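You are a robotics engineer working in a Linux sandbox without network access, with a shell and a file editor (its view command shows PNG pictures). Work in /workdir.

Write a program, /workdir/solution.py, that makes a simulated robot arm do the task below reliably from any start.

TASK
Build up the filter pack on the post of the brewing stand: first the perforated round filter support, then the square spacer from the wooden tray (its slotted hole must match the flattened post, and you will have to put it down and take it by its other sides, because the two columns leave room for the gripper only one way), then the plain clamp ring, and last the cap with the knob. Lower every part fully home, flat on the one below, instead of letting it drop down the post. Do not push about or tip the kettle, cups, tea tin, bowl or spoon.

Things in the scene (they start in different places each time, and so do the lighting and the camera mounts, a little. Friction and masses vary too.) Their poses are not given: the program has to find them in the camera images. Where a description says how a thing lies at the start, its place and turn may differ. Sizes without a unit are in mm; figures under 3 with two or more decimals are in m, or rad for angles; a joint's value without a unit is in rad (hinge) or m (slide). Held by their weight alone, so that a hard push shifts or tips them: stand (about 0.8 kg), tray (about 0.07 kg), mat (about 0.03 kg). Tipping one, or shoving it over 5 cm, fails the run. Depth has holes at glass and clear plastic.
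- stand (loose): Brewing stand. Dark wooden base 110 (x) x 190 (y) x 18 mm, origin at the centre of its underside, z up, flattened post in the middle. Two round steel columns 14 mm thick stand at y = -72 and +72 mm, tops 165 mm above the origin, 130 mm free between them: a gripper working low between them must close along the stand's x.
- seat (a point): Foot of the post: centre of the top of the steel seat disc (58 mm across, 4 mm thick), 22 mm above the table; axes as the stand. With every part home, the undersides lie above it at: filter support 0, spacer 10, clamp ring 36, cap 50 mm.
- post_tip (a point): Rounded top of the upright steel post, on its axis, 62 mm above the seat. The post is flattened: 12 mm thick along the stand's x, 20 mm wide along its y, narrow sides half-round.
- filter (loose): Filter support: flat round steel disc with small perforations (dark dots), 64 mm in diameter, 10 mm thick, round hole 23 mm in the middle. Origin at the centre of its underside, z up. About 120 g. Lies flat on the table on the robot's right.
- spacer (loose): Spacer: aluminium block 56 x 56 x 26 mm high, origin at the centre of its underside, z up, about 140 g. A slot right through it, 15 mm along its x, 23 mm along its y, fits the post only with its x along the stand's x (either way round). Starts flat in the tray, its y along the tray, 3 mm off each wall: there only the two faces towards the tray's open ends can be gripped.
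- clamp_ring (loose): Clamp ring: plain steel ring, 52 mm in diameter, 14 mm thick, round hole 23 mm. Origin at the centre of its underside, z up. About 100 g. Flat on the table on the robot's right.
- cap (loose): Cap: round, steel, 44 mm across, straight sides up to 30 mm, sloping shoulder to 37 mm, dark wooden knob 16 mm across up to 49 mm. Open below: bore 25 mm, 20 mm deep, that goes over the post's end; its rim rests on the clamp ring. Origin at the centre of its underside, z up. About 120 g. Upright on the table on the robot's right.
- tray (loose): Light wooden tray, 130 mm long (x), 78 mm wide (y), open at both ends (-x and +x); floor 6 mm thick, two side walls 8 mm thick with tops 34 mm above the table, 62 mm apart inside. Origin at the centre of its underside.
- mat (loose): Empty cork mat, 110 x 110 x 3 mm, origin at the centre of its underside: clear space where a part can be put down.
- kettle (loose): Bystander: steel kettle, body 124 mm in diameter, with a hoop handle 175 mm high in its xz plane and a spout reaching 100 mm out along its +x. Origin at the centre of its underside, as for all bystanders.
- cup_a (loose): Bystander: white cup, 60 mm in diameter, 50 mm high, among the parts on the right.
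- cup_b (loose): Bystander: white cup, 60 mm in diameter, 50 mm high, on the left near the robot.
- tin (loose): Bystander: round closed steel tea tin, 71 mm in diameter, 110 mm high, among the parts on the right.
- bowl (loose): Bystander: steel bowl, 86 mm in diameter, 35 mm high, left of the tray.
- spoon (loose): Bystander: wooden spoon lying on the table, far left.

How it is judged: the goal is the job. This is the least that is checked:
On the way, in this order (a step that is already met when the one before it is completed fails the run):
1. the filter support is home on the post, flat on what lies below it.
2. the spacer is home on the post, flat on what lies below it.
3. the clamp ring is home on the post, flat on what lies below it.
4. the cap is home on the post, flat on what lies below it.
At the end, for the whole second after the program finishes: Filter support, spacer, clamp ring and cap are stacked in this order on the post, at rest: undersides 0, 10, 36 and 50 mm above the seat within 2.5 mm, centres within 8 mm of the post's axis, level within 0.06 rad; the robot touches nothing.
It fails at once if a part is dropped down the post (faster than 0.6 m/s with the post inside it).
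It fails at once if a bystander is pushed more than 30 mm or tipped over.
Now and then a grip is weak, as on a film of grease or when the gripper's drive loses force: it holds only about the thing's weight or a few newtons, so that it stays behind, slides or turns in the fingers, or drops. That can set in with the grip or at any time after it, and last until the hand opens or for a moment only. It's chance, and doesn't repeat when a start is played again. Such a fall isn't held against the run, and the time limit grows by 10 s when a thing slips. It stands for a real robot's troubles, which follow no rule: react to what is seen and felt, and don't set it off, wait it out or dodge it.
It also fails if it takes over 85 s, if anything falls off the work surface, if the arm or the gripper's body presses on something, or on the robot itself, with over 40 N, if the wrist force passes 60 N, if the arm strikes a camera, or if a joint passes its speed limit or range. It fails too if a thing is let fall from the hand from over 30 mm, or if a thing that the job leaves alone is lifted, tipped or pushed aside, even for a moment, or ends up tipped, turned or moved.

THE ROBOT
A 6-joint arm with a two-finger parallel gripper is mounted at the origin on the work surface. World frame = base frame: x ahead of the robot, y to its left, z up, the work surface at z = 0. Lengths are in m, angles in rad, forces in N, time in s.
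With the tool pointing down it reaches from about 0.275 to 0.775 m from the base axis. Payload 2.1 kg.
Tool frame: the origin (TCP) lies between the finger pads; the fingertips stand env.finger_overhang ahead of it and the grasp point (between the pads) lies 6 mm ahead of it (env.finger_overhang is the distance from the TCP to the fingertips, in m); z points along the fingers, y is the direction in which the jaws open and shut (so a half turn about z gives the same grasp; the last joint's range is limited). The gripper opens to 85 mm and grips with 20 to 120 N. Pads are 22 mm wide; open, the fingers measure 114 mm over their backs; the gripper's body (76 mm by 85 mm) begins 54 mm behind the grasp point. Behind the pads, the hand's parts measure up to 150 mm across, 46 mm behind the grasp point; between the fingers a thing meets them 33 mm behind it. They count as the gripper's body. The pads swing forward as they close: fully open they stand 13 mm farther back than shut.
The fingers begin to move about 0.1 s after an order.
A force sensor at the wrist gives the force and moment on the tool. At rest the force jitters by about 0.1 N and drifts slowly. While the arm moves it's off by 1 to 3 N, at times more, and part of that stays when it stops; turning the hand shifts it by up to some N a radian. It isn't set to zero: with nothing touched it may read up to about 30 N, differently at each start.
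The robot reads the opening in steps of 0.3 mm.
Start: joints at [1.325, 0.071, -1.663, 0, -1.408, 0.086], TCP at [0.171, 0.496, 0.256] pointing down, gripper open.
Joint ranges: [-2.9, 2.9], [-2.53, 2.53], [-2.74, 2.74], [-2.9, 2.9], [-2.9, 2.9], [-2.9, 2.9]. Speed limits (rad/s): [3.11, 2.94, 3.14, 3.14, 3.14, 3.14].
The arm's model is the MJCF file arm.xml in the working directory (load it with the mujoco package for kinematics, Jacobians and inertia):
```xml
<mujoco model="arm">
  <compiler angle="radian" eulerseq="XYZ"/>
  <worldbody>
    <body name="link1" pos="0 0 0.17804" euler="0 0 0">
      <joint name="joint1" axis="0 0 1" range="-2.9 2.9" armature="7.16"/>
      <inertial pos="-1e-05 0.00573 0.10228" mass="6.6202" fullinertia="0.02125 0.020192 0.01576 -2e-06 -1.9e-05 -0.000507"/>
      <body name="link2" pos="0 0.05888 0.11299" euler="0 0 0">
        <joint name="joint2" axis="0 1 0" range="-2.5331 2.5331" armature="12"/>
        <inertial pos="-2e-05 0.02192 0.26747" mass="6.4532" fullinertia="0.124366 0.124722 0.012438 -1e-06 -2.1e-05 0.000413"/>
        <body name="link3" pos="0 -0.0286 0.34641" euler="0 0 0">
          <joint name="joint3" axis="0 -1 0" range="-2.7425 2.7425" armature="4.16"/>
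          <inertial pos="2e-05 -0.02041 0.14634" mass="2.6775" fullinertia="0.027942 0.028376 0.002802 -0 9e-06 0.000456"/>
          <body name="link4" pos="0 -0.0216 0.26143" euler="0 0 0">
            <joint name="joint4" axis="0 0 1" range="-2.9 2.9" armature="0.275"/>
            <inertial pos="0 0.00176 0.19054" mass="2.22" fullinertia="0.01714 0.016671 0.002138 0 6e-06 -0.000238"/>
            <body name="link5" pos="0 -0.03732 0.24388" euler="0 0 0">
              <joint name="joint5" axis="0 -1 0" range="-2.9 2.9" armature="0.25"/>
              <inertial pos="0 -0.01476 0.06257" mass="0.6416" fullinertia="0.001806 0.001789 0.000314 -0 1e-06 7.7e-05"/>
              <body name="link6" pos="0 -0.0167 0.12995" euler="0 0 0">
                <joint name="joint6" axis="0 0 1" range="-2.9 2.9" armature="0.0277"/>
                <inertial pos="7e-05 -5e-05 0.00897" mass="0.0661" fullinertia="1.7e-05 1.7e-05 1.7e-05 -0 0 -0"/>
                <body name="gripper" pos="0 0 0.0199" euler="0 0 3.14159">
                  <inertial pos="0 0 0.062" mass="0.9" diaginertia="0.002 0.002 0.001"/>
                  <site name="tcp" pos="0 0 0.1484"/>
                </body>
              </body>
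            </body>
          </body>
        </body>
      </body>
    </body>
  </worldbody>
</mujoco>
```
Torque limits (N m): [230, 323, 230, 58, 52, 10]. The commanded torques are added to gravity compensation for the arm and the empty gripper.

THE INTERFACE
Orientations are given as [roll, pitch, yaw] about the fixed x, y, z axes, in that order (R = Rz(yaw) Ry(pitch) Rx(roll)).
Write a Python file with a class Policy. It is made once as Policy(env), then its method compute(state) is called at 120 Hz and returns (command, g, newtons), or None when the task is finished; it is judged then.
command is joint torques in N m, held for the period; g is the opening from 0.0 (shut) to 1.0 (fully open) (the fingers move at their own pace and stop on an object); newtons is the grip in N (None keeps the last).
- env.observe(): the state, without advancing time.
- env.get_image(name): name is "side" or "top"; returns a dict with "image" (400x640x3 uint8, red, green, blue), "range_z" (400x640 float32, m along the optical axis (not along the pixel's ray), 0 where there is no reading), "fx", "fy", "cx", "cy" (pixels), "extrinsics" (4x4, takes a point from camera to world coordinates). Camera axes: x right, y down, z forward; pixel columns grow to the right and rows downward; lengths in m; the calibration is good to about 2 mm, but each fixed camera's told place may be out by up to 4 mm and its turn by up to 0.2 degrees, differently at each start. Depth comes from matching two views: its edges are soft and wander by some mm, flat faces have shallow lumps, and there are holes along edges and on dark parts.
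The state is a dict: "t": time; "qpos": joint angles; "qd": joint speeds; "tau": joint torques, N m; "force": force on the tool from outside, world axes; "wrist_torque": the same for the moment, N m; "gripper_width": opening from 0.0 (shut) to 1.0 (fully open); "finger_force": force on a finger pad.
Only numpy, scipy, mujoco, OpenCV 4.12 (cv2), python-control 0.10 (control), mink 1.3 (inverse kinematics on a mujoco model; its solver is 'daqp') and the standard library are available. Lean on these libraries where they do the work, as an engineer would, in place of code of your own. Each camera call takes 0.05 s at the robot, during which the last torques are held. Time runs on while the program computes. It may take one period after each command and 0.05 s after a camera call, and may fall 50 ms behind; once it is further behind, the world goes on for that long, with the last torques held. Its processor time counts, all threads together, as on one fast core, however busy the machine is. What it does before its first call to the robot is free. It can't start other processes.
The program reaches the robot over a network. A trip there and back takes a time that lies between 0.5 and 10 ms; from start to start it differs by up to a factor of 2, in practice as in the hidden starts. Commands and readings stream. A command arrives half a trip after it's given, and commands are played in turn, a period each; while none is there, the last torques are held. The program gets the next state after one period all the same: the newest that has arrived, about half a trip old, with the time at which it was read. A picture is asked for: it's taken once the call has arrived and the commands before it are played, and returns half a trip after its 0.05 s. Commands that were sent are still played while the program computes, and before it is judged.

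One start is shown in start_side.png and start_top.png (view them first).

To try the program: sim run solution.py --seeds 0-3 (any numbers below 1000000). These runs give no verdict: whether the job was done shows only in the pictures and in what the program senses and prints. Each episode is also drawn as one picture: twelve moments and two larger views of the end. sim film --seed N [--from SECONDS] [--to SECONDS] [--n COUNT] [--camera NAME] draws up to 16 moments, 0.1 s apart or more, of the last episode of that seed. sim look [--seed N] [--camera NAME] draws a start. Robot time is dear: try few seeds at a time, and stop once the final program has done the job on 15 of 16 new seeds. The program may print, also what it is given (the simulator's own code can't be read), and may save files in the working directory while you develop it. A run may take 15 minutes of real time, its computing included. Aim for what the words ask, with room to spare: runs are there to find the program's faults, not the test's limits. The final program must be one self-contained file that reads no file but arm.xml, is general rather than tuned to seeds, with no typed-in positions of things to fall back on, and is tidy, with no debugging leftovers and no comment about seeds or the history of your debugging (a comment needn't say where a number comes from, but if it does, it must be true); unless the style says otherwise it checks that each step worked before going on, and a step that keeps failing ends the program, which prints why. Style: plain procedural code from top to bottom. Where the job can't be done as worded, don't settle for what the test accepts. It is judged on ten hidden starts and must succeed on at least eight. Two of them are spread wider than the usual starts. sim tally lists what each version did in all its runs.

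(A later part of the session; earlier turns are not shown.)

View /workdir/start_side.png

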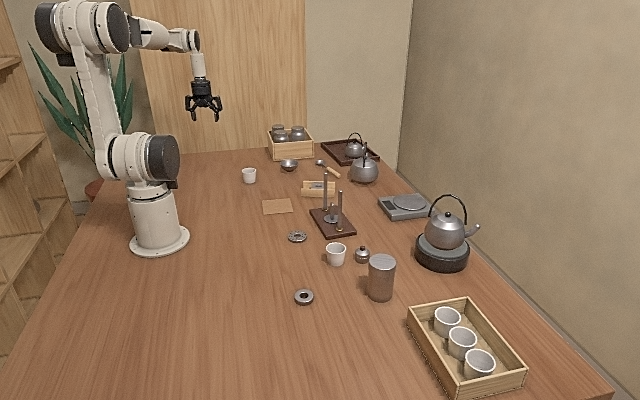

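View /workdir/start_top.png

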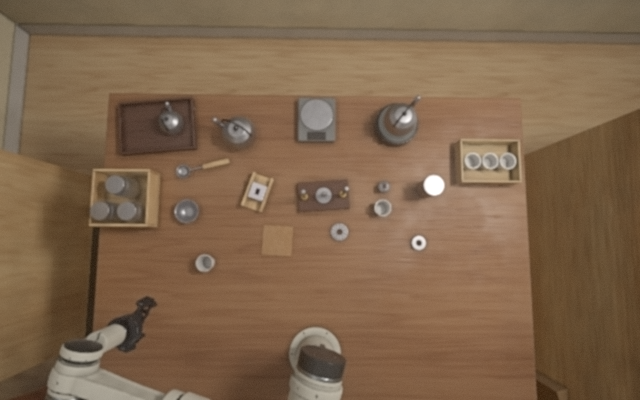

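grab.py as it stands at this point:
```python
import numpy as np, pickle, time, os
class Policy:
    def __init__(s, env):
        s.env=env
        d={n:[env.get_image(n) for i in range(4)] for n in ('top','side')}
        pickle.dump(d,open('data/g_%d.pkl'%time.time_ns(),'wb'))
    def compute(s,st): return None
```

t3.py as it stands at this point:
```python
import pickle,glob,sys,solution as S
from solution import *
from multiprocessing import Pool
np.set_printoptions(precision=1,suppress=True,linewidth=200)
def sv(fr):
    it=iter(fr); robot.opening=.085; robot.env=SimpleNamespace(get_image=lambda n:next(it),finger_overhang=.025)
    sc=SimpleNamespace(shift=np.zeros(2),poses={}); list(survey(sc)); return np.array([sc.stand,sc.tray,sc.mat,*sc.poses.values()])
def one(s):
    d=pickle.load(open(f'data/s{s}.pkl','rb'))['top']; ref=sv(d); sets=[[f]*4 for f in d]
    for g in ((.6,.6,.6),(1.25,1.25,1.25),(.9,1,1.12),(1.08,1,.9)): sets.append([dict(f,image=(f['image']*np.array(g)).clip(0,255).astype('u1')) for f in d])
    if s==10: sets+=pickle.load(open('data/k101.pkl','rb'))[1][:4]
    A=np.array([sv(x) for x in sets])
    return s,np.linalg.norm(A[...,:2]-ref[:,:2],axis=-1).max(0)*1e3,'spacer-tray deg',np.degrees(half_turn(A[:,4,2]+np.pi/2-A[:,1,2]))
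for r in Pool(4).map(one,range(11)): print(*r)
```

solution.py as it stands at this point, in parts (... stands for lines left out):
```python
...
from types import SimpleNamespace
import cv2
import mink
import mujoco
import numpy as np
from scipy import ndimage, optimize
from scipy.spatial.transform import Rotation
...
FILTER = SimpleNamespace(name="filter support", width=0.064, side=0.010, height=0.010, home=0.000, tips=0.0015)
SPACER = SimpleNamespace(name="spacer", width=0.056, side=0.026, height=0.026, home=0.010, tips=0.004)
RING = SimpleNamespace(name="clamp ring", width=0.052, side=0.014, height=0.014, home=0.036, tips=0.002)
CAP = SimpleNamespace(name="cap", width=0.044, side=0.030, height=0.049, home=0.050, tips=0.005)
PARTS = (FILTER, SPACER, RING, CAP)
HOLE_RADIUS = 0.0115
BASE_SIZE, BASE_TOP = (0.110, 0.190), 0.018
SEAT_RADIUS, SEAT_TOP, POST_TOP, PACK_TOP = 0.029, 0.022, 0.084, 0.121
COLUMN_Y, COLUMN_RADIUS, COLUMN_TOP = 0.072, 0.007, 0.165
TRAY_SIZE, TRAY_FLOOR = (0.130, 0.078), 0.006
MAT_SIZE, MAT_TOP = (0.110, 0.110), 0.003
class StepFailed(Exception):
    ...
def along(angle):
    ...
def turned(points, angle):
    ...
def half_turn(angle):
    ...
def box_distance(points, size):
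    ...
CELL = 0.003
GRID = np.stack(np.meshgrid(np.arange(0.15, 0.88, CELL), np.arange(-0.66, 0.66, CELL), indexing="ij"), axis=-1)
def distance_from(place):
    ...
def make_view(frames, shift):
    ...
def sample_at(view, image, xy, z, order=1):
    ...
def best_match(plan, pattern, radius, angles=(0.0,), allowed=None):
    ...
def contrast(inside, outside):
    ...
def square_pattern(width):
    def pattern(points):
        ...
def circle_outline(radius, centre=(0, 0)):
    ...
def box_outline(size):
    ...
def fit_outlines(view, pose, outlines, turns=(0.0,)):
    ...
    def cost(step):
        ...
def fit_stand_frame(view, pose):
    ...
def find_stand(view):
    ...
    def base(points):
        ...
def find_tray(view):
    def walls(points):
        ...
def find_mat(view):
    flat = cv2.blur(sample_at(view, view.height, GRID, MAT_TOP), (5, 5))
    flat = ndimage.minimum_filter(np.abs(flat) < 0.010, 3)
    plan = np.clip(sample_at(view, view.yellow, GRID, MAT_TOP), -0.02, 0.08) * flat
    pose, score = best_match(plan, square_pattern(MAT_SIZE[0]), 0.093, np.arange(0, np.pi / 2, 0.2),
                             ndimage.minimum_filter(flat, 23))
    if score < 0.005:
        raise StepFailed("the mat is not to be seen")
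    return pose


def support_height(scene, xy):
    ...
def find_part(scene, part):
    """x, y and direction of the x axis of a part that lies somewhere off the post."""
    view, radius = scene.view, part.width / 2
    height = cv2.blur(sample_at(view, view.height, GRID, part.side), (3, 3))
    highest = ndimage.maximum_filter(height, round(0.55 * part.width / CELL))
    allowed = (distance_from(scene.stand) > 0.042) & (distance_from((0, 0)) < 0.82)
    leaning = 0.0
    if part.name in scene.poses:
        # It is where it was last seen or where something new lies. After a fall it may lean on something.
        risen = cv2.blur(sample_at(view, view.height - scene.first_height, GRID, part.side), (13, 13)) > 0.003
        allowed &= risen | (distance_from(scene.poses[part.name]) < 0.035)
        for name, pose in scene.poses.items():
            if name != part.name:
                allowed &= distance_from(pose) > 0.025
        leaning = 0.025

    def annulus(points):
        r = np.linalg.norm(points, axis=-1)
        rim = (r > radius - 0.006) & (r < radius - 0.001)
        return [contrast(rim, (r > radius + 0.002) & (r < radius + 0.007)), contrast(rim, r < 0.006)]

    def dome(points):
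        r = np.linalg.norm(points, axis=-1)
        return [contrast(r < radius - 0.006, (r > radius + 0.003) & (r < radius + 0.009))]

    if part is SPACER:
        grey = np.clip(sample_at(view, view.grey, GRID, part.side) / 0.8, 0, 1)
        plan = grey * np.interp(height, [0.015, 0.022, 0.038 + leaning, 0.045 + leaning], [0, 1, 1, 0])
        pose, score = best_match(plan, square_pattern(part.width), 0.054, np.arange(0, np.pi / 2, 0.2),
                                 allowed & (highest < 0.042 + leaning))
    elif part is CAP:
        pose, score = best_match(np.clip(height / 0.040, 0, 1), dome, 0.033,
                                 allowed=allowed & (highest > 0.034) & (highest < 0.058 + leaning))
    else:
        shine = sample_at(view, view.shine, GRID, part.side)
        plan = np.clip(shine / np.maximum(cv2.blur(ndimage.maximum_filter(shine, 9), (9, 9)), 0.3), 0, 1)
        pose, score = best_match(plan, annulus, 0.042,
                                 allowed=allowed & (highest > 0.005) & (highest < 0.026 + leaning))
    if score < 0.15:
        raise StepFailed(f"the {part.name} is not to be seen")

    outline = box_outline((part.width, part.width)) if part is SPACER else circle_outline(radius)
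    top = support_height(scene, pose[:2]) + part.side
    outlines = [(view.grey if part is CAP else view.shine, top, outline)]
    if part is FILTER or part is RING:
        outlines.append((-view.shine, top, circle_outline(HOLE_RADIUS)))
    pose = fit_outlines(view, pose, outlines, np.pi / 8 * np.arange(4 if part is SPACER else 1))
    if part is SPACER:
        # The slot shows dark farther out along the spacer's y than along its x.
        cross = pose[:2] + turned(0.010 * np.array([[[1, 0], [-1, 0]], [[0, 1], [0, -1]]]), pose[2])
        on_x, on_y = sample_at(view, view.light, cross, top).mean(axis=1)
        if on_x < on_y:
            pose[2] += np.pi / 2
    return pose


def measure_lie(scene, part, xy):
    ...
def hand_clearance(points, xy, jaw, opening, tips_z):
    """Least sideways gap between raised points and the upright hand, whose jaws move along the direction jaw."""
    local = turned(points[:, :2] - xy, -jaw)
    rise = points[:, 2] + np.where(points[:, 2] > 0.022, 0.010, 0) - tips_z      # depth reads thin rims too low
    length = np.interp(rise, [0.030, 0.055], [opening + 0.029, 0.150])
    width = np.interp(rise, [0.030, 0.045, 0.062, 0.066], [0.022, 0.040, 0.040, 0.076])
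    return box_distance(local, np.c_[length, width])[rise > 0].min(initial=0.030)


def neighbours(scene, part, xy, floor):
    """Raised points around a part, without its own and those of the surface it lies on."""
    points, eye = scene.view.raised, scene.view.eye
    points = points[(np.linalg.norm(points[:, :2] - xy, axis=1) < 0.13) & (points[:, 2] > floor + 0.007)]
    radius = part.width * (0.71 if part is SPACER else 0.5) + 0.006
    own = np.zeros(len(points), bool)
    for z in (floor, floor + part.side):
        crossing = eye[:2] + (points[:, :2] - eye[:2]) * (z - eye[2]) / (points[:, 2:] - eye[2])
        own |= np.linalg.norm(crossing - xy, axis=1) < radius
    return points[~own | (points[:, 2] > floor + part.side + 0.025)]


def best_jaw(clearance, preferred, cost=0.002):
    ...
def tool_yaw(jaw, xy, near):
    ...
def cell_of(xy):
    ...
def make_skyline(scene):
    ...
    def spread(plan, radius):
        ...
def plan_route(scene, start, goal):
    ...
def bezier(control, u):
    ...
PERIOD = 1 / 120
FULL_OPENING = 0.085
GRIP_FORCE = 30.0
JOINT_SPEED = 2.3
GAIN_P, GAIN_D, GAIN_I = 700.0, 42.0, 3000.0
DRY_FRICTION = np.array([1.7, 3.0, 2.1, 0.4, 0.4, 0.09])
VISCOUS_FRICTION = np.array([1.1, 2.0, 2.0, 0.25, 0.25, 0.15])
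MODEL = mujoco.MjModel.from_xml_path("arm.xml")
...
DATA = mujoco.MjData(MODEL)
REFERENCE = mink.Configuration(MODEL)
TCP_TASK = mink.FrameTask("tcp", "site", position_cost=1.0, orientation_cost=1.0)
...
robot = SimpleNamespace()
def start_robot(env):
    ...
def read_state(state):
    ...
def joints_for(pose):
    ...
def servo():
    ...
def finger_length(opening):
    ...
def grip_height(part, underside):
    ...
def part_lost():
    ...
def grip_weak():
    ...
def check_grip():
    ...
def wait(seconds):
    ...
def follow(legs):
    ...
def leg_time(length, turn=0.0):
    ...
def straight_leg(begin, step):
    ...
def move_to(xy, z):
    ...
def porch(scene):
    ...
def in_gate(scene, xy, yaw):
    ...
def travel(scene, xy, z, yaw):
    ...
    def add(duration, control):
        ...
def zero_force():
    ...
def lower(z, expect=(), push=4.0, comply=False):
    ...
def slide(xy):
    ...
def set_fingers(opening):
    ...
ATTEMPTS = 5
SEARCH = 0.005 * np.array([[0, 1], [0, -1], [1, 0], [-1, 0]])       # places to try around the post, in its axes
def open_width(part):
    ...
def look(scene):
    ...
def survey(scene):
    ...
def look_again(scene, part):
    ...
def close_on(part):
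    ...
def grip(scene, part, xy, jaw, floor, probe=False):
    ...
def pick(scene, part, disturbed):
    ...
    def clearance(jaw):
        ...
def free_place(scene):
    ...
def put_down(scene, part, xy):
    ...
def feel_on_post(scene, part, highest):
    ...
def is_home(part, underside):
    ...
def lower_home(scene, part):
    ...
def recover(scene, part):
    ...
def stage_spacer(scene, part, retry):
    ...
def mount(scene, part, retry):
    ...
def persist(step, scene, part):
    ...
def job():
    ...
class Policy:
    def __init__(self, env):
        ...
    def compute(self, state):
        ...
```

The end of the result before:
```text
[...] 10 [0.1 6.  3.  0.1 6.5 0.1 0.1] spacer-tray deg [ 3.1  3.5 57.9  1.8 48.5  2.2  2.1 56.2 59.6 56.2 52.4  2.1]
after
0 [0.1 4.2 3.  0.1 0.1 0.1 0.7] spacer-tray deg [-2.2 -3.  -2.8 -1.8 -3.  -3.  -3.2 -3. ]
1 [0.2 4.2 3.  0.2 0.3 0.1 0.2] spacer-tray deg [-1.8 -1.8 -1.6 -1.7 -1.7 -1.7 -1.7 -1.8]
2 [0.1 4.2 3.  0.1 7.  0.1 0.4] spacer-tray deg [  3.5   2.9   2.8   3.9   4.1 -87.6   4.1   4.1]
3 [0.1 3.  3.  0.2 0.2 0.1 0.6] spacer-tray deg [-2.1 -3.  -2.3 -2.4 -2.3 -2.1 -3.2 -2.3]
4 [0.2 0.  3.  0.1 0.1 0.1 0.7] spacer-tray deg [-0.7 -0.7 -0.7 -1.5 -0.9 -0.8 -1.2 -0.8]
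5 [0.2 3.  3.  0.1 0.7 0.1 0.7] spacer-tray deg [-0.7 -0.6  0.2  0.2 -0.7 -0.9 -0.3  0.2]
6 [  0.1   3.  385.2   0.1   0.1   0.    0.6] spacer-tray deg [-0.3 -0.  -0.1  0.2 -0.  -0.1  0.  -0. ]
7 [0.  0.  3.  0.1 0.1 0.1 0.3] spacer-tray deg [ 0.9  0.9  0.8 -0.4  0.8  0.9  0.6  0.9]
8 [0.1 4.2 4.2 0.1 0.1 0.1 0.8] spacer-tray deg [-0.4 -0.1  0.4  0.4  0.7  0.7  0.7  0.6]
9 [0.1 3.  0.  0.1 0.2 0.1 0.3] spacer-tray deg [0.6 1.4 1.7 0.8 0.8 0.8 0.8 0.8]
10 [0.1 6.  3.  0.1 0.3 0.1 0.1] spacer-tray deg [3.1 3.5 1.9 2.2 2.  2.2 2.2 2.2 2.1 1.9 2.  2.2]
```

```bash
cd /workdir; export OPENBLAS_NUM_THREADS=1; python - <<'E'
s=open('solution.py').read()
def rep(a,b):
    global s
    assert s.count(a)==1,a
    s=s.replace(a,b)
rep('''    flat = cv2.blur(sample_at(view, view.height, GRID, MAT_TOP), (5, 5))
    flat = ndimage.minimum_filter(np.abs(flat) < 0.010, 3)
''','''    flat = np.abs(cv2.blur(sample_at(view, view.height, GRID, MAT_TOP), (7, 7))) < 0.014
''')
rep('''                                 allowed & (highest < 0.042 + leaning))
''','''                                 allowed & (highest < 0.042 + leaning))
        # The tray's pale walls blur the outline, so the fit starts from the dark slot.
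        near = GRID[distance_from(pose) < 0.015]
        pose[:2] = near[sample_at(view, cv2.blur(view.light, (3, 3)), near, part.side).argmin()]
''')
rep('''        grey = np.clip(sample_at(view, view.grey, GRID, part.side) / 0.8, 0, 1)
''','''        grey = np.interp(sample_at(view, view.grey, GRID, part.side), [0.25, 0.8], [0, 1])
''')
open('solution.py','w').write(s)
E
python t3.py
# more starts, pictures only
sim run grab.py --seeds 20-31 | tail -1; i=11; for f in data/g_*; do mv $f data/s$i.pkl; i=$((i+1)); done; sed -i 's/range(11))/range(11,23))/' t3.py; python t3.py
cat > t4.py <<'E'
import pickle,solution as S
from solution import *
bm=S.best_match; out=[]
def b2(plan,pat,r,angles=(0.,),allowed=None):
    p,s=bm(plan,pat,r,angles,allowed); al=distance_from(p)>r
    if allowed is not None: al&=allowed
    out.append('%.3f/%.3f'%(s,bm(plan,pat,r,angles,al)[1])); return p,s
S.best_match=b2
for s in range(23):
    it=iter(pickle.load(open(f'data/s{s}.pkl','rb'))['top']); out.clear()
    robot.opening=.085; robot.env=SimpleNamespace(get_image=lambda n:next(it),finger_overhang=.025)
    sc=SimpleNamespace(shift=np.zeros(2),poses={}); list(survey(sc)); c=[]
    for p in (FILTER,RING,CAP):
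        xy=sc.poses[p.name][:2]; pts=neighbours(sc,p,xy,0); cl=lambda j:hand_clearance(pts,xy,j,open_width(p),p.tips); c.append(round(cl(best_jaw(cl,0))*1e3))
    print(s,*out,c,((sc.stand-sc.stand_frame)[:2]*1e3).round(1))
E
python t4.py
```

```text
0 [0.1 4.2 3.  0.1 0.1 0.1 0.7] spacer-tray deg [-2.6 -2.7 -2.5 -1.5 -2.7 -2.8 -2.9 -2.7]
1 [  0.2   4.2 313.6   0.2   0.3   0.1   0.2] spacer-tray deg [-1.3 -1.3 -1.3 -1.3 -1.3 -1.3 -1.7 -1.4]
2 [0.1 4.2 3.  0.1 0.2 0.1 0.4] spacer-tray deg [3.1 3.6 3.5 3.3 3.3 3.4 3.  3.4]
3 [  0.1   3.  349.1   0.2   0.2   0.1   0.6] spacer-tray deg [-2.5 -2.5 -2.8 -2.7 -2.7 -2.6 -2.2 -2.6]
4 [0.2 0.  3.  0.1 0.1 0.1 0.7] spacer-tray deg [-0.4 -0.4 -0.4 -0.8 -0.6 -0.5 -0.4 -0.5]
5 [0.2 3.  3.  0.1 0.7 0.1 0.7] spacer-tray deg [-0.3 -0.3 -0.4 -0.4 -0.5 -0.8 -0.2 -0.3]
6 [0.1 3.  3.  0.1 0.1 0.  0.6] spacer-tray deg [0.3 0.5 0.4 0.9 0.7 0.6 0.  0.6]
7 [0.  0.  3.  0.1 0.1 0.1 0.3] spacer-tray deg [ 1.2  1.2  1.1 -0.1  1.1  1.2  1.2  1.1]
8 [0.1 4.2 0.  0.1 0.1 0.1 0.8] spacer-tray deg [0.2 0.4 0.  0.3 0.2 0.2 0.7 0.2]
9 [0.1 3.  0.  0.1 0.1 0.1 0.3] spacer-tray deg [0.9 1.1 1.2 1.  1.  1.1 0.8 1.2]
10 [0.1 6.  3.  0.1 0.3 0.1 0.1] spacer-tray deg [2.7 3.1 2.4 2.7 2.6 2.7 2.2 2.8 2.6 2.4 2.6 2.7]
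12 run
11 [0.1 3.  3.  0.1 0.1 0.1 0.4] spacer-tray deg [-4.8  2.8 -4.8 -4.9 -4.7 -4.8 -4.4 -4.7]
12 [0.1 6.  0.  0.1 0.1 0.1 0.9] spacer-tray deg [-3.7 -4.1 -3.7 -4.  -4.1 -3.9 -4.4 -3.9]
13 [0.1 4.2 0.  0.1 0.  0.1 0.8] spacer-tray deg [3.5 3.4 3.5 3.7 3.7 3.5 3.3 3.4]
14 [0.1 4.2 0.  0.1 0.1 0.1 0.5] spacer-tray deg [1.5 1.7 1.7 1.7 1.6 1.8 2.  1.7]
15 [0.1 3.  3.  0.1 0.3 0.1 0.3] spacer-tray deg [-0.3 -0.2 -0.7 -1.  -1.  -1.2 -1.  -0.6]
16 [0.1 6.7 3.  0.1 0.2 0.1 0.2] spacer-tray deg [-2.5 -2.3 -2.9 -3.1 -2.6 -2.7 -2.5 -2.7]
17 [0.1 3.  6.  0.1 0.1 0.1 1. ] spacer-tray deg [ 0.2  0.3  0.4  0.3  0.4  0.3 -0.1  0.2]
18 [0.1 3.  0.  0.1 0.1 0.1 0.3] spacer-tray deg [ 2.  -5.9  1.8 -5.6 -5.6 -5.6 -6.2 -5.6]
19 [0.1 6.7 0.  0.1 0.3 0.1 0.3] spacer-tray deg [-2.9 -2.7 -2.8 -2.8 -2.8 -3.  -2.4 -2.7]
20 [0.1 3.  0.  0.1 0.1 0.1 0.6] spacer-tray deg [1.8 1.6 1.4 1.9 1.6 1.7 1.2 1.7]
21 [0.1 0.  0.  0.1 0.1 0.1 0.8] spacer-tray deg [-1.1 -1.1 -1.1 -1.2 -1.1 -1.1 -1.3 -0.9]
22 [0.1 3.  3.  0.1 0.1 0.1 0.3] spacer-tray deg [ 4.9 -2.3  5.   5.   5.   4.9  4.6  4.9]
0 0.664/0.267 0.715/0.513 0.039/0.012 0.452/0.197 0.714/0.257 0.581/0.351 0.769/0.316 [30, 26, 24] [0.6 0.3]
1 0.662/0.247 0.836/0.487 0.020/0.016 0.411/0.216 0.667/0.309 0.514/0.340 0.768/0.371 [30, 30, 13] [ 0.9 -1.2]
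2 0.696/0.231 0.783/0.480 0.052/0.015 0.404/0.217 0.691/0.241 0.539/0.356 0.786/0.405 [30, 30, 21] [0.7 0.3]
3 0.660/0.235 0.767/0.442 0.018/0.017 0.331/0.171 0.710/0.278 0.531/0.281 0.778/0.257 [21, 30, 18] [ 0.2 -0.6]
4 0.688/0.227 0.831/0.419 0.042/0.013 0.359/0.150 0.750/0.320 0.465/0.338 0.776/0.436 [30, 30, 11] [0.6 0.4]
5 0.691/0.226 0.819/0.422 0.050/0.018 0.321/0.233 0.673/0.329 0.528/0.331 0.811/0.347 [30, 30, 18] [-0.1 -0. ]
6 0.648/0.251 0.822/0.432 0.042/0.011 0.460/0.225 0.624/0.302 0.533/0.340 0.789/0.476 [30, 30, 15] [ 0.6 -0.4]
7 0.697/0.258 0.750/0.419 0.051/0.011 0.445/0.232 0.784/0.293 0.541/0.349 0.726/0.450 [30, 30, 26] [-0.2  0.2]
8 0.658/0.293 0.750/0.420 0.054/0.009 0.443/0.230 0.618/0.323 0.536/0.325 0.749/0.339 [30, 30, 30] [ 0.3 -0.3]
9 0.658/0.255 0.772/0.424 0.042/0.012 0.455/0.168 0.663/0.288 0.549/0.334 0.801/0.378 [19, 23, 21] [ 0.1 -1. ]
10 0.645/0.272 0.832/0.426 0.047/0.015 0.453/0.203 0.636/0.342 0.581/0.330 0.732/0.440 [30, 30, 8] [ 0.4 -0.6]
11 0.704/0.246 0.760/0.430 0.052/0.018 0.464/0.249 0.754/0.342 0.506/0.316 0.738/0.347 [30, 30, 1] [0.1 0.2]
12 0.666/0.250 0.726/0.440 0.038/0.014 0.417/0.251 0.622/0.382 0.528/0.327 0.806/0.344 [30, 30, 13] [ 0.4 -0.2]
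13 0.710/0.252 0.714/0.435 0.039/0.007 0.382/0.174 0.635/0.248 0.465/0.362 0.769/0.402 [30, 30, 20] [0.1 0.5]
14 0.670/0.275 0.756/0.443 0.057/0.016 0.433/0.149 0.674/0.291 0.503/0.329 0.796/0.427 [30, 17, 10] [-0.1 -0.6]
15 0.662/0.223 0.754/0.463 0.038/0.014 0.416/0.198 0.624/0.313 0.559/0.339 0.776/0.408 [30, 15, 30] [0.4 0. ]
16 0.696/0.251 0.797/0.444 0.021/0.015 0.330/0.135 0.726/0.345 0.519/0.358 0.783/0.388 [30, 30, 30] [0.4 0. ]
17 0.666/0.258 0.741/0.430 0.013/0.008 0.388/0.183 0.687/0.291 0.505/0.328 0.795/0.329 [30, 30, 22] [-0.5  0.1]
18 0.641/0.237 0.747/0.429 0.053/0.012 0.426/0.203 0.791/0.344 0.497/0.341 0.737/0.468 [30, 30, 5] [-0.3 -0.2]
19 0.698/0.239 0.758/0.423 0.026/0.007 0.454/0.175 0.699/0.294 0.524/0.346 0.780/0.430 [30, 30, 18] [-0.2 -0.4]
20 0.673/0.249 0.750/0.434 0.050/0.021 0.454/0.227 0.710/0.267 0.561/0.327 0.773/0.426 [30, 28, 30] [ 0.7 -0.2]
21 0.699/0.258 0.669/0.466 0.059/0.017 0.488/0.219 0.619/0.393 0.540/0.301 0.799/0.411 [27, 30, 30] [0.  0.8]
22 0.675/0.236 0.795/0.423 0.036/0.019 0.496/0.189 0.690/0.297 0.592/0.322 0.763/0.471 [14, 30, 11] [0.6 0.8]
```

```bash
cd /workdir; export OPENBLAS_NUM_THREADS=1; python - <<'E'
s=open('solution.py').read()
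a='''    plan = np.clip(sample_at(view, view.yellow, GRID, MAT_TOP), -0.02, 0.08) * flat
'''
assert a in s
s=s.replace(a,'''    plan = np.clip(sample_at(view, cv2.blur(view.yellow, (3, 3)), GRID, MAT_TOP), -0.01, 0.08) * flat
    plan = ndimage.grey_opening(plan, size=15)          # wipes out narrow yellow things
''')
open('solution.py','w').write(s)
E
python t4.py | cut -d' ' -f1,4 | xargs
cat > t5.py <<'E'
import pickle,matplotlib.pyplot as P
from solution import *
f,A=P.subplots(2,4,figsize=(20,10))
for a,s in zip(A.flat,(1,4,10,11,12,14,18,22)):
    it=iter(pickle.load(open(f'data/s{s}.pkl','rb'))['top'])
    robot.opening=.085; robot.env=SimpleNamespace(get_image=lambda n:next(it),finger_overhang=.025)
    sc=SimpleNamespace(shift=np.zeros(2),poses={}); list(survey(sc)); p=CAP
    xy=sc.poses[p.name][:2]; pts=neighbours(sc,p,xy,0); cl=lambda j:hand_clearance(pts,xy,j,open_width(p),p.tips); j=best_jaw(cl,0)
    a.scatter(*(pts[:,:2]-xy).T,c=pts[:,2],s=12,vmin=0,vmax=.11,cmap='turbo'); a.plot(*circle_outline(.022)[0].T,'k')
    for z in ((.089,.022),(.15,.04),(.15,.076)): a.plot(*turned(np.array([[1,1],[1,-1],[-1,-1],[-1,1],[1,1]])*z/2,j).T)
    a.set_title(f'{s} {cl(j)*1e3:.0f}');a.set_xlim(-.13,.13);a.set_ylim(-.13,.13)
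P.tight_layout();P.savefig('a.png',dpi=80)
E
python t5.py
```

View /workdir/a.png

```text
0 0.036/0.005 1 0.018/0.005 2 0.051/0.003 3 0.016/0.006 4 0.039/0.004 5 0.050/0.008 6 0.040/0.005 7 0.048/0.005 8 0.054/0.005 9 0.040/0.004 10 0.044/0.006 11 0.054/0.005 12 0.036/0.004 13 0.036/0.005 14 0.057/0.005 15 0.035/0.005 16 0.019/0.005 17 0.012/0.005 18 0.053/0.006 19 0.025/0.005 20 0.048/0.011 21 0.060/0.004 22 0.033/0.004
```

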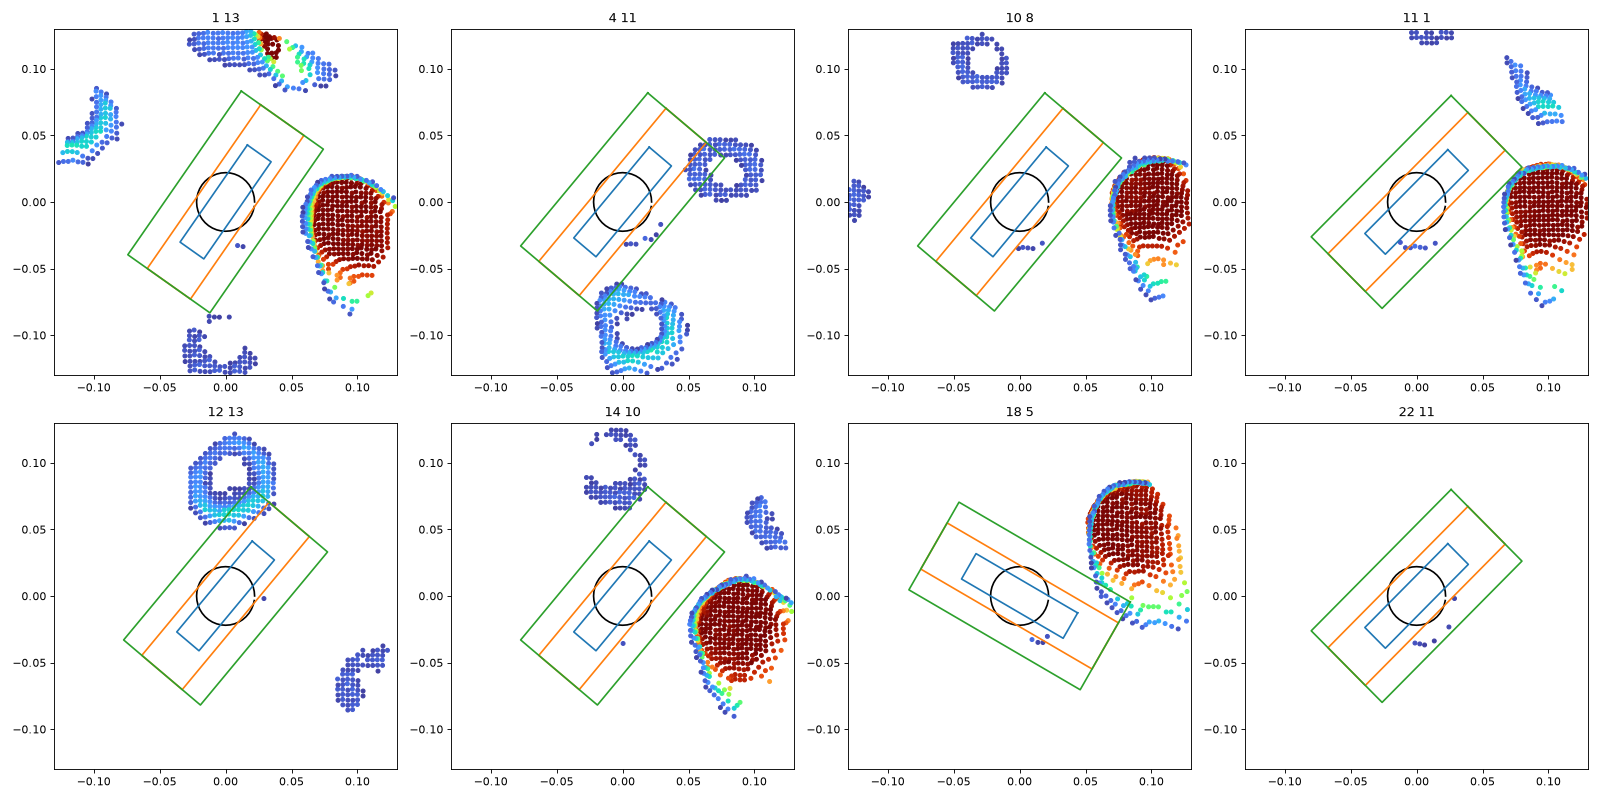

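```bash
cd /workdir; export OPENBLAS_NUM_THREADS=1; python - <<'E'
s=open('solution.py').read()
def rep(a,b):
    global s
    assert s.count(a)==1,a
    s=s.replace(a,b)
rep('else 0.5) + 0.006\n','else 0.5) + (0.015 if part is CAP else 0.008)\n')
rep('for z in (floor, floor + part.side):','for z in (floor, floor + part.height):')
rep('''    rise = points[:, 2] + np.where(points[:, 2] > 0.022, 0.010, 0) - tips_z      # depth reads thin rims too low
''','''    rise = points[:, 2] + np.interp(points[:, 2], [0.018, 0.026], [0, 0.018]) - tips_z    # thin rims read too low
''')
open('solution.py','w').write(s)
E
python t4.py | sed 's/.* \(\[[0-9, -]*\]\) .*/\1/' | xargs; sed -i 's/range(11,23))/range(23))/' t3.py; python t3.py | cut -c1-40; sim run solution.py --seeds 200-207 | grep -v drawn
```

```text
[30, 26, 23] [30, 30, 26] [30, 30, 30] [21, 30, 30] [30, 30, 30] [30, 30, 30] [30, 30, 15] [30, 30, 29] [30, 30, 30] [19, 23, 30] [30, 30, 30] [30, 30, 30] [30, 30, 30] [30, 30, 30] [30, 17, 19] [30, 15, 30] [30, 30, 30] [30, 30, 30] [30, 30, 26] [30, 30, 30] [30, 28, 30] [27, 30, 30] [14, 30, 30]
0 [0.1 4.2 3.  0.1 0.1 0.1 0.7] spacer-t
1 [0.2 4.2 4.2 0.2 0.3 0.1 0.2] spacer-t
2 [0.1 4.2 3.  0.1 0.2 0.1 0.4] spacer-t
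3 [0.1 3.  4.2 0.2 0.2 0.1 0.6] spacer-t
4 [0.2 0.  3.  0.1 0.1 0.1 0.7] spacer-t
5 [0.2 3.  0.  0.1 0.7 0.1 0.7] spacer-t
6 [0.1 3.  3.  0.1 0.1 0.  0.6] spacer-t
7 [0.  0.  3.  0.1 0.1 0.1 0.3] spacer-t
8 [0.1 4.2 0.  0.1 0.1 0.1 0.8] spacer-t
9 [0.1 3.  0.  0.1 0.1 0.1 0.3] spacer-t
10 [0.1 6.  3.  0.1 0.3 0.1 0.1] spacer-
11 [0.1 3.  3.  0.1 0.1 0.1 0.4] spacer-
12 [0.1 6.  0.  0.1 0.1 0.1 0.9] spacer-
13 [0.1 4.2 0.  0.1 0.  0.1 0.8] spacer-
14 [0.1 4.2 0.  0.1 0.1 0.1 0.5] spacer-
15 [0.1 3.  3.  0.1 0.3 0.1 0.3] spacer-
16 [0.1 6.7 6.  0.1 0.2 0.1 0.2] spacer-
17 [0.1 3.  6.7 0.1 0.1 0.1 1. ] spacer-
18 [0.1 3.  0.  0.1 0.1 0.1 0.3] spacer-
19 [0.1 6.7 3.  0.1 0.3 0.1 0.3] spacer-
20 [0.1 3.  0.  0.1 0.1 0.1 0.6] spacer-
21 [0.1 0.  0.  0.1 0.1 0.1 0.8] spacer-
22 [0.1 3.  3.  0.1 0.1 0.1 0.3] spacer-
seed 200: ran (51.08 s, 1.07 s of it while the program computed)
  peaks (forces smoothed over 0.04 s; joint_speed as a share of its limit): {'wrist_N': 17.52, 'joint_speed': 0.72}
  printed:
    20.8 s, filter support: home
    30.7 s, spacer: home
    40.8 s, clamp ring: home
    49.1 s, cap: home
seed 201: ran (47.75 s, 1.05 s of it while the program computed)
  peaks (forces smoothed over 0.04 s; joint_speed as a share of its limit): {'wrist_N': 18.89, 'joint_speed': 0.73}
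  printed:
    21.4 s, filter support: home
    31.0 s, spacer: home
    38.1 s, clamp ring: home
    45.8 s, cap: home
seed 202: ran (51.73 s, 1.12 s of it while the program computed)
  peaks (forces smoothed over 0.04 s; joint_speed as a share of its limit): {'wrist_N': 18.68, 'joint_speed': 0.72}
  printed:
    22.8 s, filter support: home
    32.6 s, spacer: home
    41.7 s, clamp ring: home
    49.8 s, cap: home
seed 203: ran (51.23 s, 1.19 s of it while the program computed)
  peaks (forces smoothed over 0.04 s; joint_speed as a share of its limit): {'wrist_N': 18.57, 'joint_speed': 0.77}
  printed:
    22.5 s, filter support: home
    32.0 s, spacer: home
    40.9 s, clamp ring: home
    49.3 s, cap: home
seed 204: ran (57.13 s, 1.08 s of it while the program computed)
  peaks (forces smoothed over 0.04 s; joint_speed as a share of its limit): {'wrist_N': 19.38, 'joint_speed': 0.72}
  printed:
    23.3 s, filter support: home
    33.0 s, spacer: home
    36.0 s, clamp ring: it slipped from the fingers
    45.8 s, clamp ring: home
    55.2 s, cap: home
seed 205: ran (50.09 s, 1.16 s of it while the program computed)
  peaks (forces smoothed over 0.04 s; joint_speed as a share of its limit): {'wrist_N': 14.43, 'joint_speed': 0.72}
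  printed:
    22.1 s, filter support: home
    31.6 s, spacer: home
    40.2 s, clamp ring: home
    48.1 s, cap: home
seed 206: ran (51.63 s, 1.06 s of it while the program computed)
  peaks (forces smoothed over 0.04 s; joint_speed as a share of its limit): {'wrist_N': 16.54, 'joint_speed': 0.72}
  printed:
    23.4 s, filter support: home
    32.5 s, spacer: home
    41.4 s, clamp ring: home
    49.7 s, cap: home
seed 207: ran (48.61 s, 1.25 s of it while the program computed)
  peaks (forces smoothed over 0.04 s; joint_speed as a share of its limit): {'wrist_N': 18.63, 'joint_speed': 0.72}
  printed:
    20.6 s, filter support: home
    29.5 s, spacer: home
    37.6 s, clamp ring: home
    46.7 s, cap: home
8 run
```

```bash
cd /workdir; sim run solution.py --seeds 208-215 | grep -v drawn; sim tally | tail -3; python - <<'E'
import cv2,glob,numpy as np
t=[]
for s in range(200,216):
    im=cv2.imread(glob.glob(f'pics/film_*_{s}.png')[0])[800:1030,790:1050]; im=cv2.resize(im,None,fx=1.7,fy=1.7,interpolation=cv2.INTER_CUBIC); cv2.putText(im,str(s),(5,22),0,.7,(0,255,255),2); t.append(im)
cv2.imwrite('a.png',np.vstack([np.hstack(t[i:i+4]) for i in range(0,16,4)]))
E
grep -n -i "seed\|debug\|print(" solution.py; sed -n '/^def recover/,$p' solution.py
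```

View /workdir/a.png

```text
seed 208: ran (54.99 s, 1.24 s of it while the program computed)
  peaks (forces smoothed over 0.04 s; joint_speed as a share of its limit): {'wrist_N': 14.68, 'joint_speed': 0.73}
  printed:
    21.8 s, filter support: home
    30.5 s, spacer: home
    38.9 s, clamp ring: home
    42.5 s, cap: it slipped from the fingers
    53.1 s, cap: home
seed 209: ran (52.71 s, 1.16 s of it while the program computed)
  peaks (forces smoothed over 0.04 s; joint_speed as a share of its limit): {'wrist_N': 14.6, 'joint_speed': 0.73}
  printed:
    23.6 s, filter support: home
    32.5 s, spacer: home
    40.7 s, clamp ring: home
    50.8 s, cap: home
seed 210: ran (47.17 s, 1.12 s of it while the program computed)
  peaks (forces smoothed over 0.04 s; joint_speed as a share of its limit): {'wrist_N': 15.66, 'joint_speed': 0.73}
  printed:
    21.1 s, filter support: home
    29.7 s, spacer: home
    37.4 s, clamp ring: home
    45.2 s, cap: home
seed 211: ran (46.57 s, 1.06 s of it while the program computed)
  peaks (forces smoothed over 0.04 s; joint_speed as a share of its limit): {'wrist_N': 20.17, 'joint_speed': 0.76}
  printed:
    19.9 s, filter support: home
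    28.7 s, spacer: home
    37.0 s, clamp ring: home
    44.6 s, cap: home
seed 212: ran (49.92 s, 1.15 s of it while the program computed)
  peaks (forces smoothed over 0.04 s; joint_speed as a share of its limit): {'wrist_N': 14.76, 'joint_speed': 0.73}
  printed:
    22.4 s, filter support: home
    31.8 s, spacer: home
    38.8 s, clamp ring: home
    48.0 s, cap: home
seed 213: ran (50.15 s, 1.03 s of it while the program computed)
  peaks (forces smoothed over 0.04 s; joint_speed as a share of its limit): {'wrist_N': 13.34, 'joint_speed': 0.72}
  printed:
    24.0 s, filter support: home
    32.6 s, spacer: home
    39.4 s, clamp ring: home
    48.2 s, cap: home
seed 214: ran (52.52 s, 1.04 s of it while the program computed)
  peaks (forces smoothed over 0.04 s; joint_speed as a share of its limit): {'wrist_N': 14.64, 'joint_speed': 0.73}
  printed:
    24.0 s, filter support: home
    34.8 s, spacer: home
    43.0 s, clamp ring: home
    50.6 s, cap: home
seed 215: ran (57.63 s, 1.42 s of it while the program computed)
  peaks (forces smoothed over 0.04 s; joint_speed as a share of its limit): {'wrist_N': 18.14, 'joint_speed': 0.73}
  printed:
    5.7 s, spacer: the grip went weak
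    32.2 s, filter support: home
    40.9 s, spacer: home
    48.1 s, clamp ring: home
    55.7 s, cap: home
8 run
version 8, dev.py: 1 runs, on seeds 101; peak wrist force 0 N, highest fall 0 mm, largest shift of a thing to be left alone 0 mm
version 9, dev.py: 1 runs, on seeds 101; peak wrist force 11 N, highest fall 0 mm, largest shift of a thing to be left alone 0 mm
version 10, solution.py as it stands: 16 runs, on seeds 200-215; peak wrist force 20 N, highest fall 8 mm, largest shift of a thing to be left alone 0 mm
850:            print(f"{robot.state['t']:.1f} s, {part.name}: {why}")
861:            print(f"{robot.state['t']:.1f} s, {part.name}: home")
864:        print(f"Giving up: {why}")
def recover(scene, part):
    """Empty the hand after a failed step and find out where the part is.

    Returns the height of its underside if it is on the post, else None.
    """
    at_post = np.linalg.norm(robot.pose[:2] - scene.stand[:2]) < 0.012
    if robot.held is not None:
        robot.firm = False
        if at_post:
            yield from move_to(robot.pose[:2], grip_height(part, POST_TOP + 0.035))
        yield from put_down(scene, part, free_place(scene))
    else:
        yield from move_to(robot.pose[:2], robot.pose[2] + 0.002)
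        yield from set_fingers(open_width(part))
        if at_post:
            underside = yield from feel_on_post(scene, part, POST_TOP)
            if underside is not None:
                return underside
    yield from look_again(scene, part)
    return None


def stage_spacer(scene, part, retry):
    """Move the spacer to the mat and centre it by its other sides. Its known place then corrects the camera's."""
    if retry:
        yield from recover(scene, part)
    yield from pick(scene, part, retry)
    jaw = yield from put_down(scene, part, scene.mat[:2])
    yield from grip(scene, part, scene.mat[:2], jaw + np.pi / 2, MAT_TOP)
    known = robot.tcp[:2]
    yield from set_fingers(open_width(part))
    yield from look_again(scene, part)
    shift = known - scene.poses[part.name][:2]
    if np.linalg.norm(shift) > 0.014:
        raise StepFailed("it is not where it was put down")
    scene.shift = shift
    scene.view = make_view(scene.frames, shift)
    for pose in (scene.stand, scene.stand_frame, scene.tray, scene.mat, *scene.poses.values()):
        pose[:2] += shift
    scene.skyline = make_skyline(scene)


def mount(scene, part, retry):
    """Take a part from where it lies to its home on the post."""
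    underside = (yield from recover(scene, part)) if retry else None
    if underside is None:
        if not (yield from pick(scene, part, retry)):
            raise StepFailed("it has to be put down and gripped afresh")
        xy = scene.stand[:2]
        yield from travel(scene, xy, grip_height(part, POST_TOP + part.side + 0.002),
                          tool_yaw(scene.stand[2], xy, robot.pose[3]))
        yield from lower_home(scene, part)
    elif not is_home(part, underside):
        yield from lower(grip_height(part, underside))
        yield from close_on(part)
        yield from move_to(robot.pose[:2], robot.pose[2] + 0.004)
        yield from lower_home(scene, part)
    del scene.poses[part.name]


def persist(step, scene, part):
    """Run a step until it works, a limited number of times."""
    for attempt in range(ATTEMPTS):
        try:
            return (yield from step(scene, part, attempt > 0))
        except StepFailed as why:
            print(f"{robot.state['t']:.1f} s, {part.name}: {why}")
    raise StepFailed(f"handling the {part.name} failed {ATTEMPTS} times")


def job():
    scene = SimpleNamespace(shift=np.zeros(2), poses={})
    try:
        yield from survey(scene)
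        yield from persist(stage_spacer, scene, SPACER)
        for part in PARTS:
            yield from persist(mount, scene, part)
            print(f"{robot.state['t']:.1f} s, {part.name}: home")
        yield from move_to(robot.pose[:2], PACK_TOP + 0.06)
    except StepFailed as why:
        print(f"Giving up: {why}")
    yield from wait(0.2)


class Policy:
    def __init__(self, env):
        start_robot(env)
        self.commands = job()

    def compute(self, state):
        read_state(state)
        return next(self.commands, None)
```

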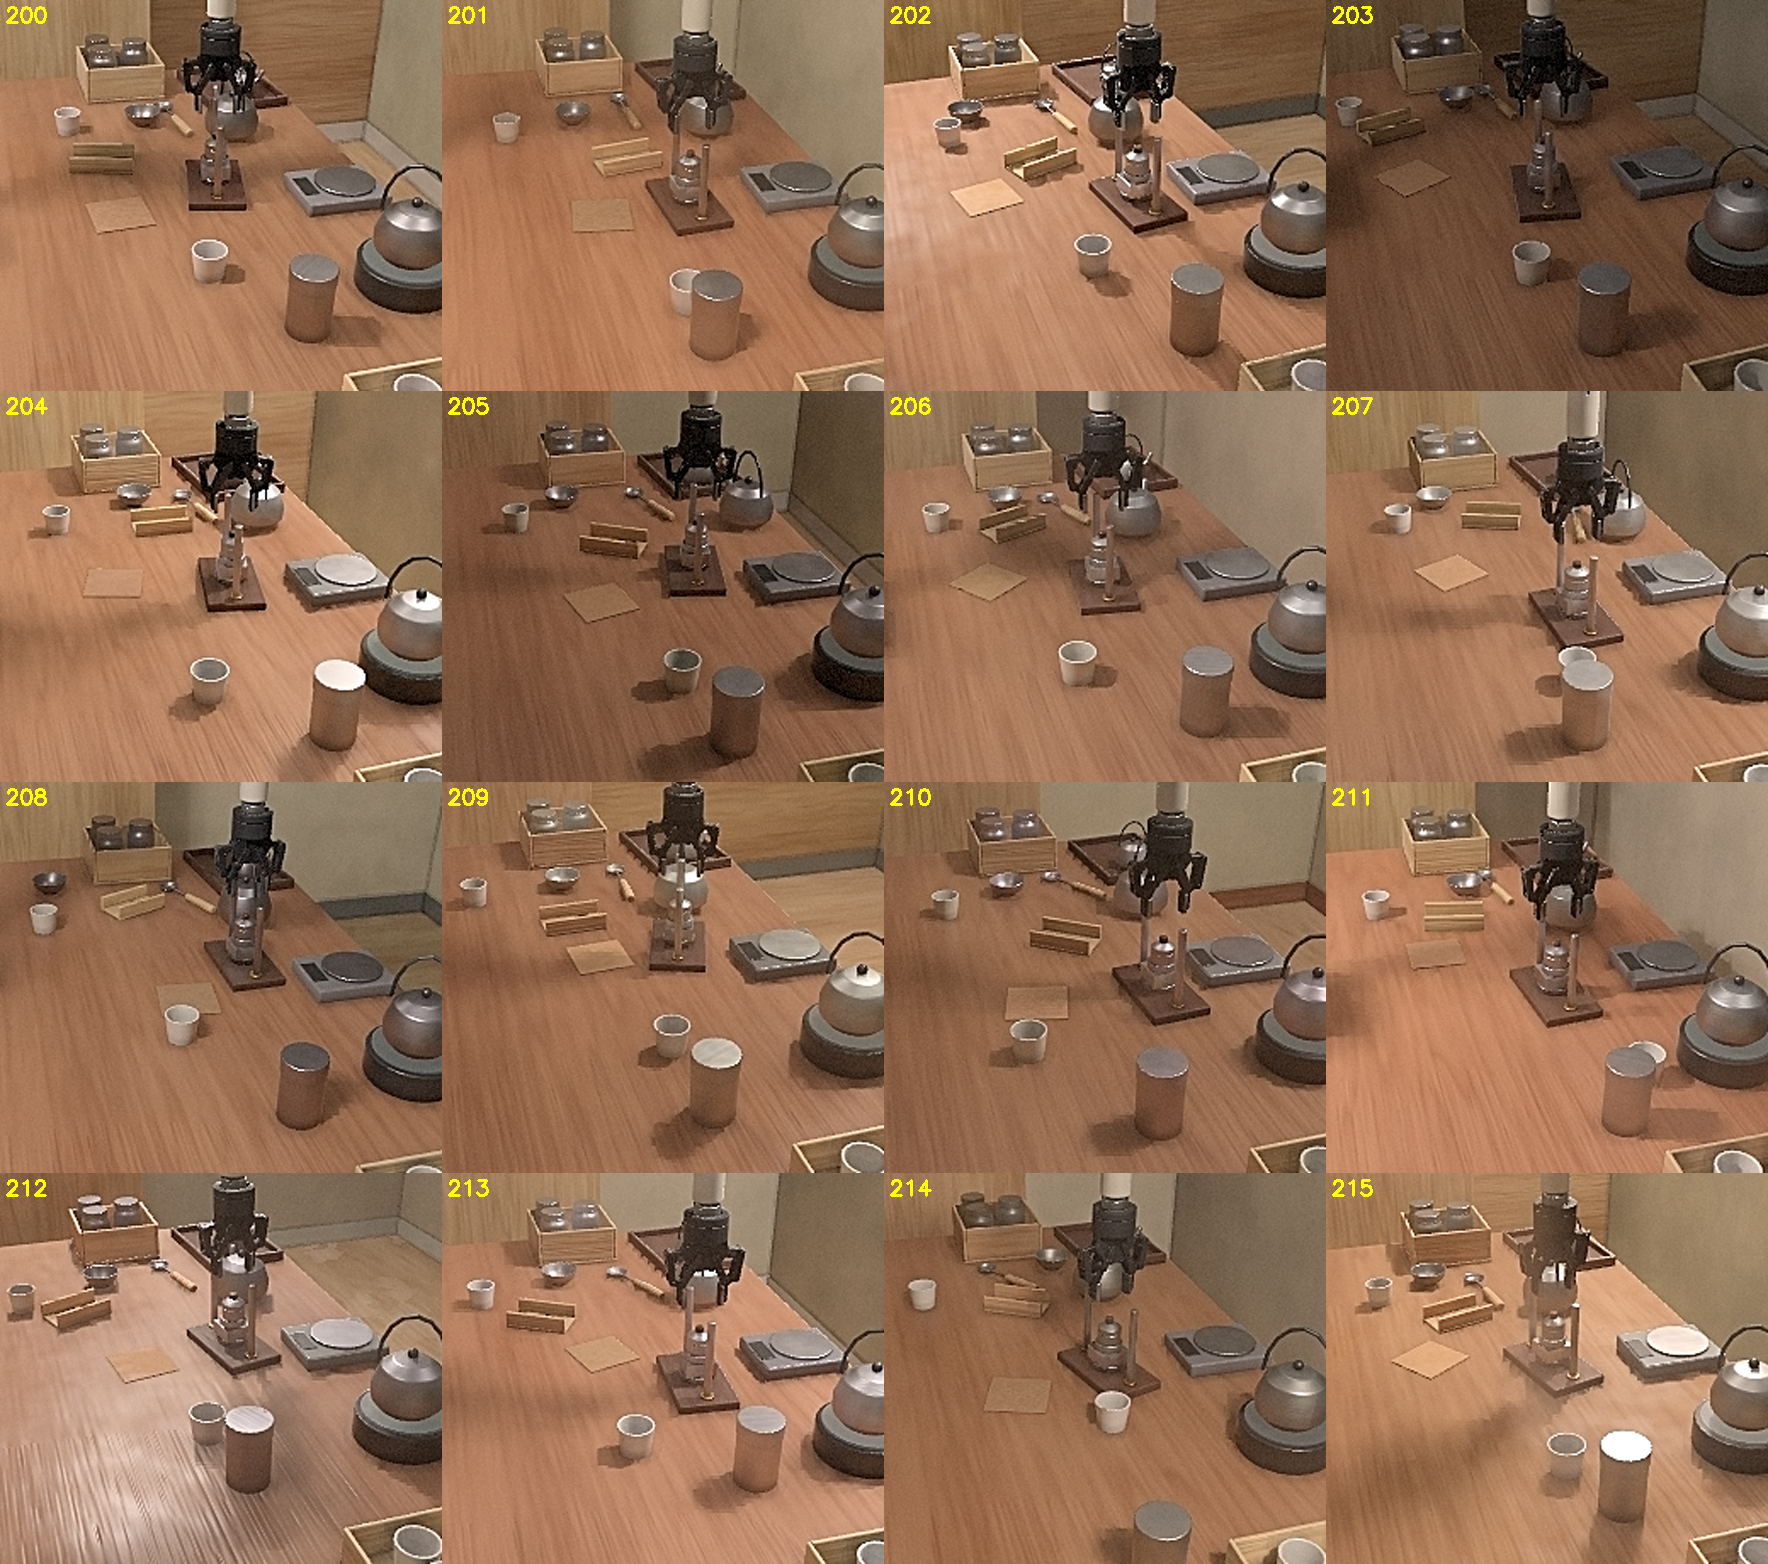

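```bash
cd /workdir; rm -rf data __pycache__ a.png b.png c.png grab.py v.py v2.py v3.py ctl.py pc.py pl.py p1.py p2.py tp.py t2.py t3.py t4.py t5.py hook.py inj?.py dev.py; ls; sim tally | tail -1
```

```text
arm.xml
pics
solution.py
start_side.png
start_top.png
version 10, solution.py as it stands: 16 runs, on seeds 200-215; peak wrist force 20 N, highest fall 8 mm, largest shift of a thing to be left alone 0 mm
```

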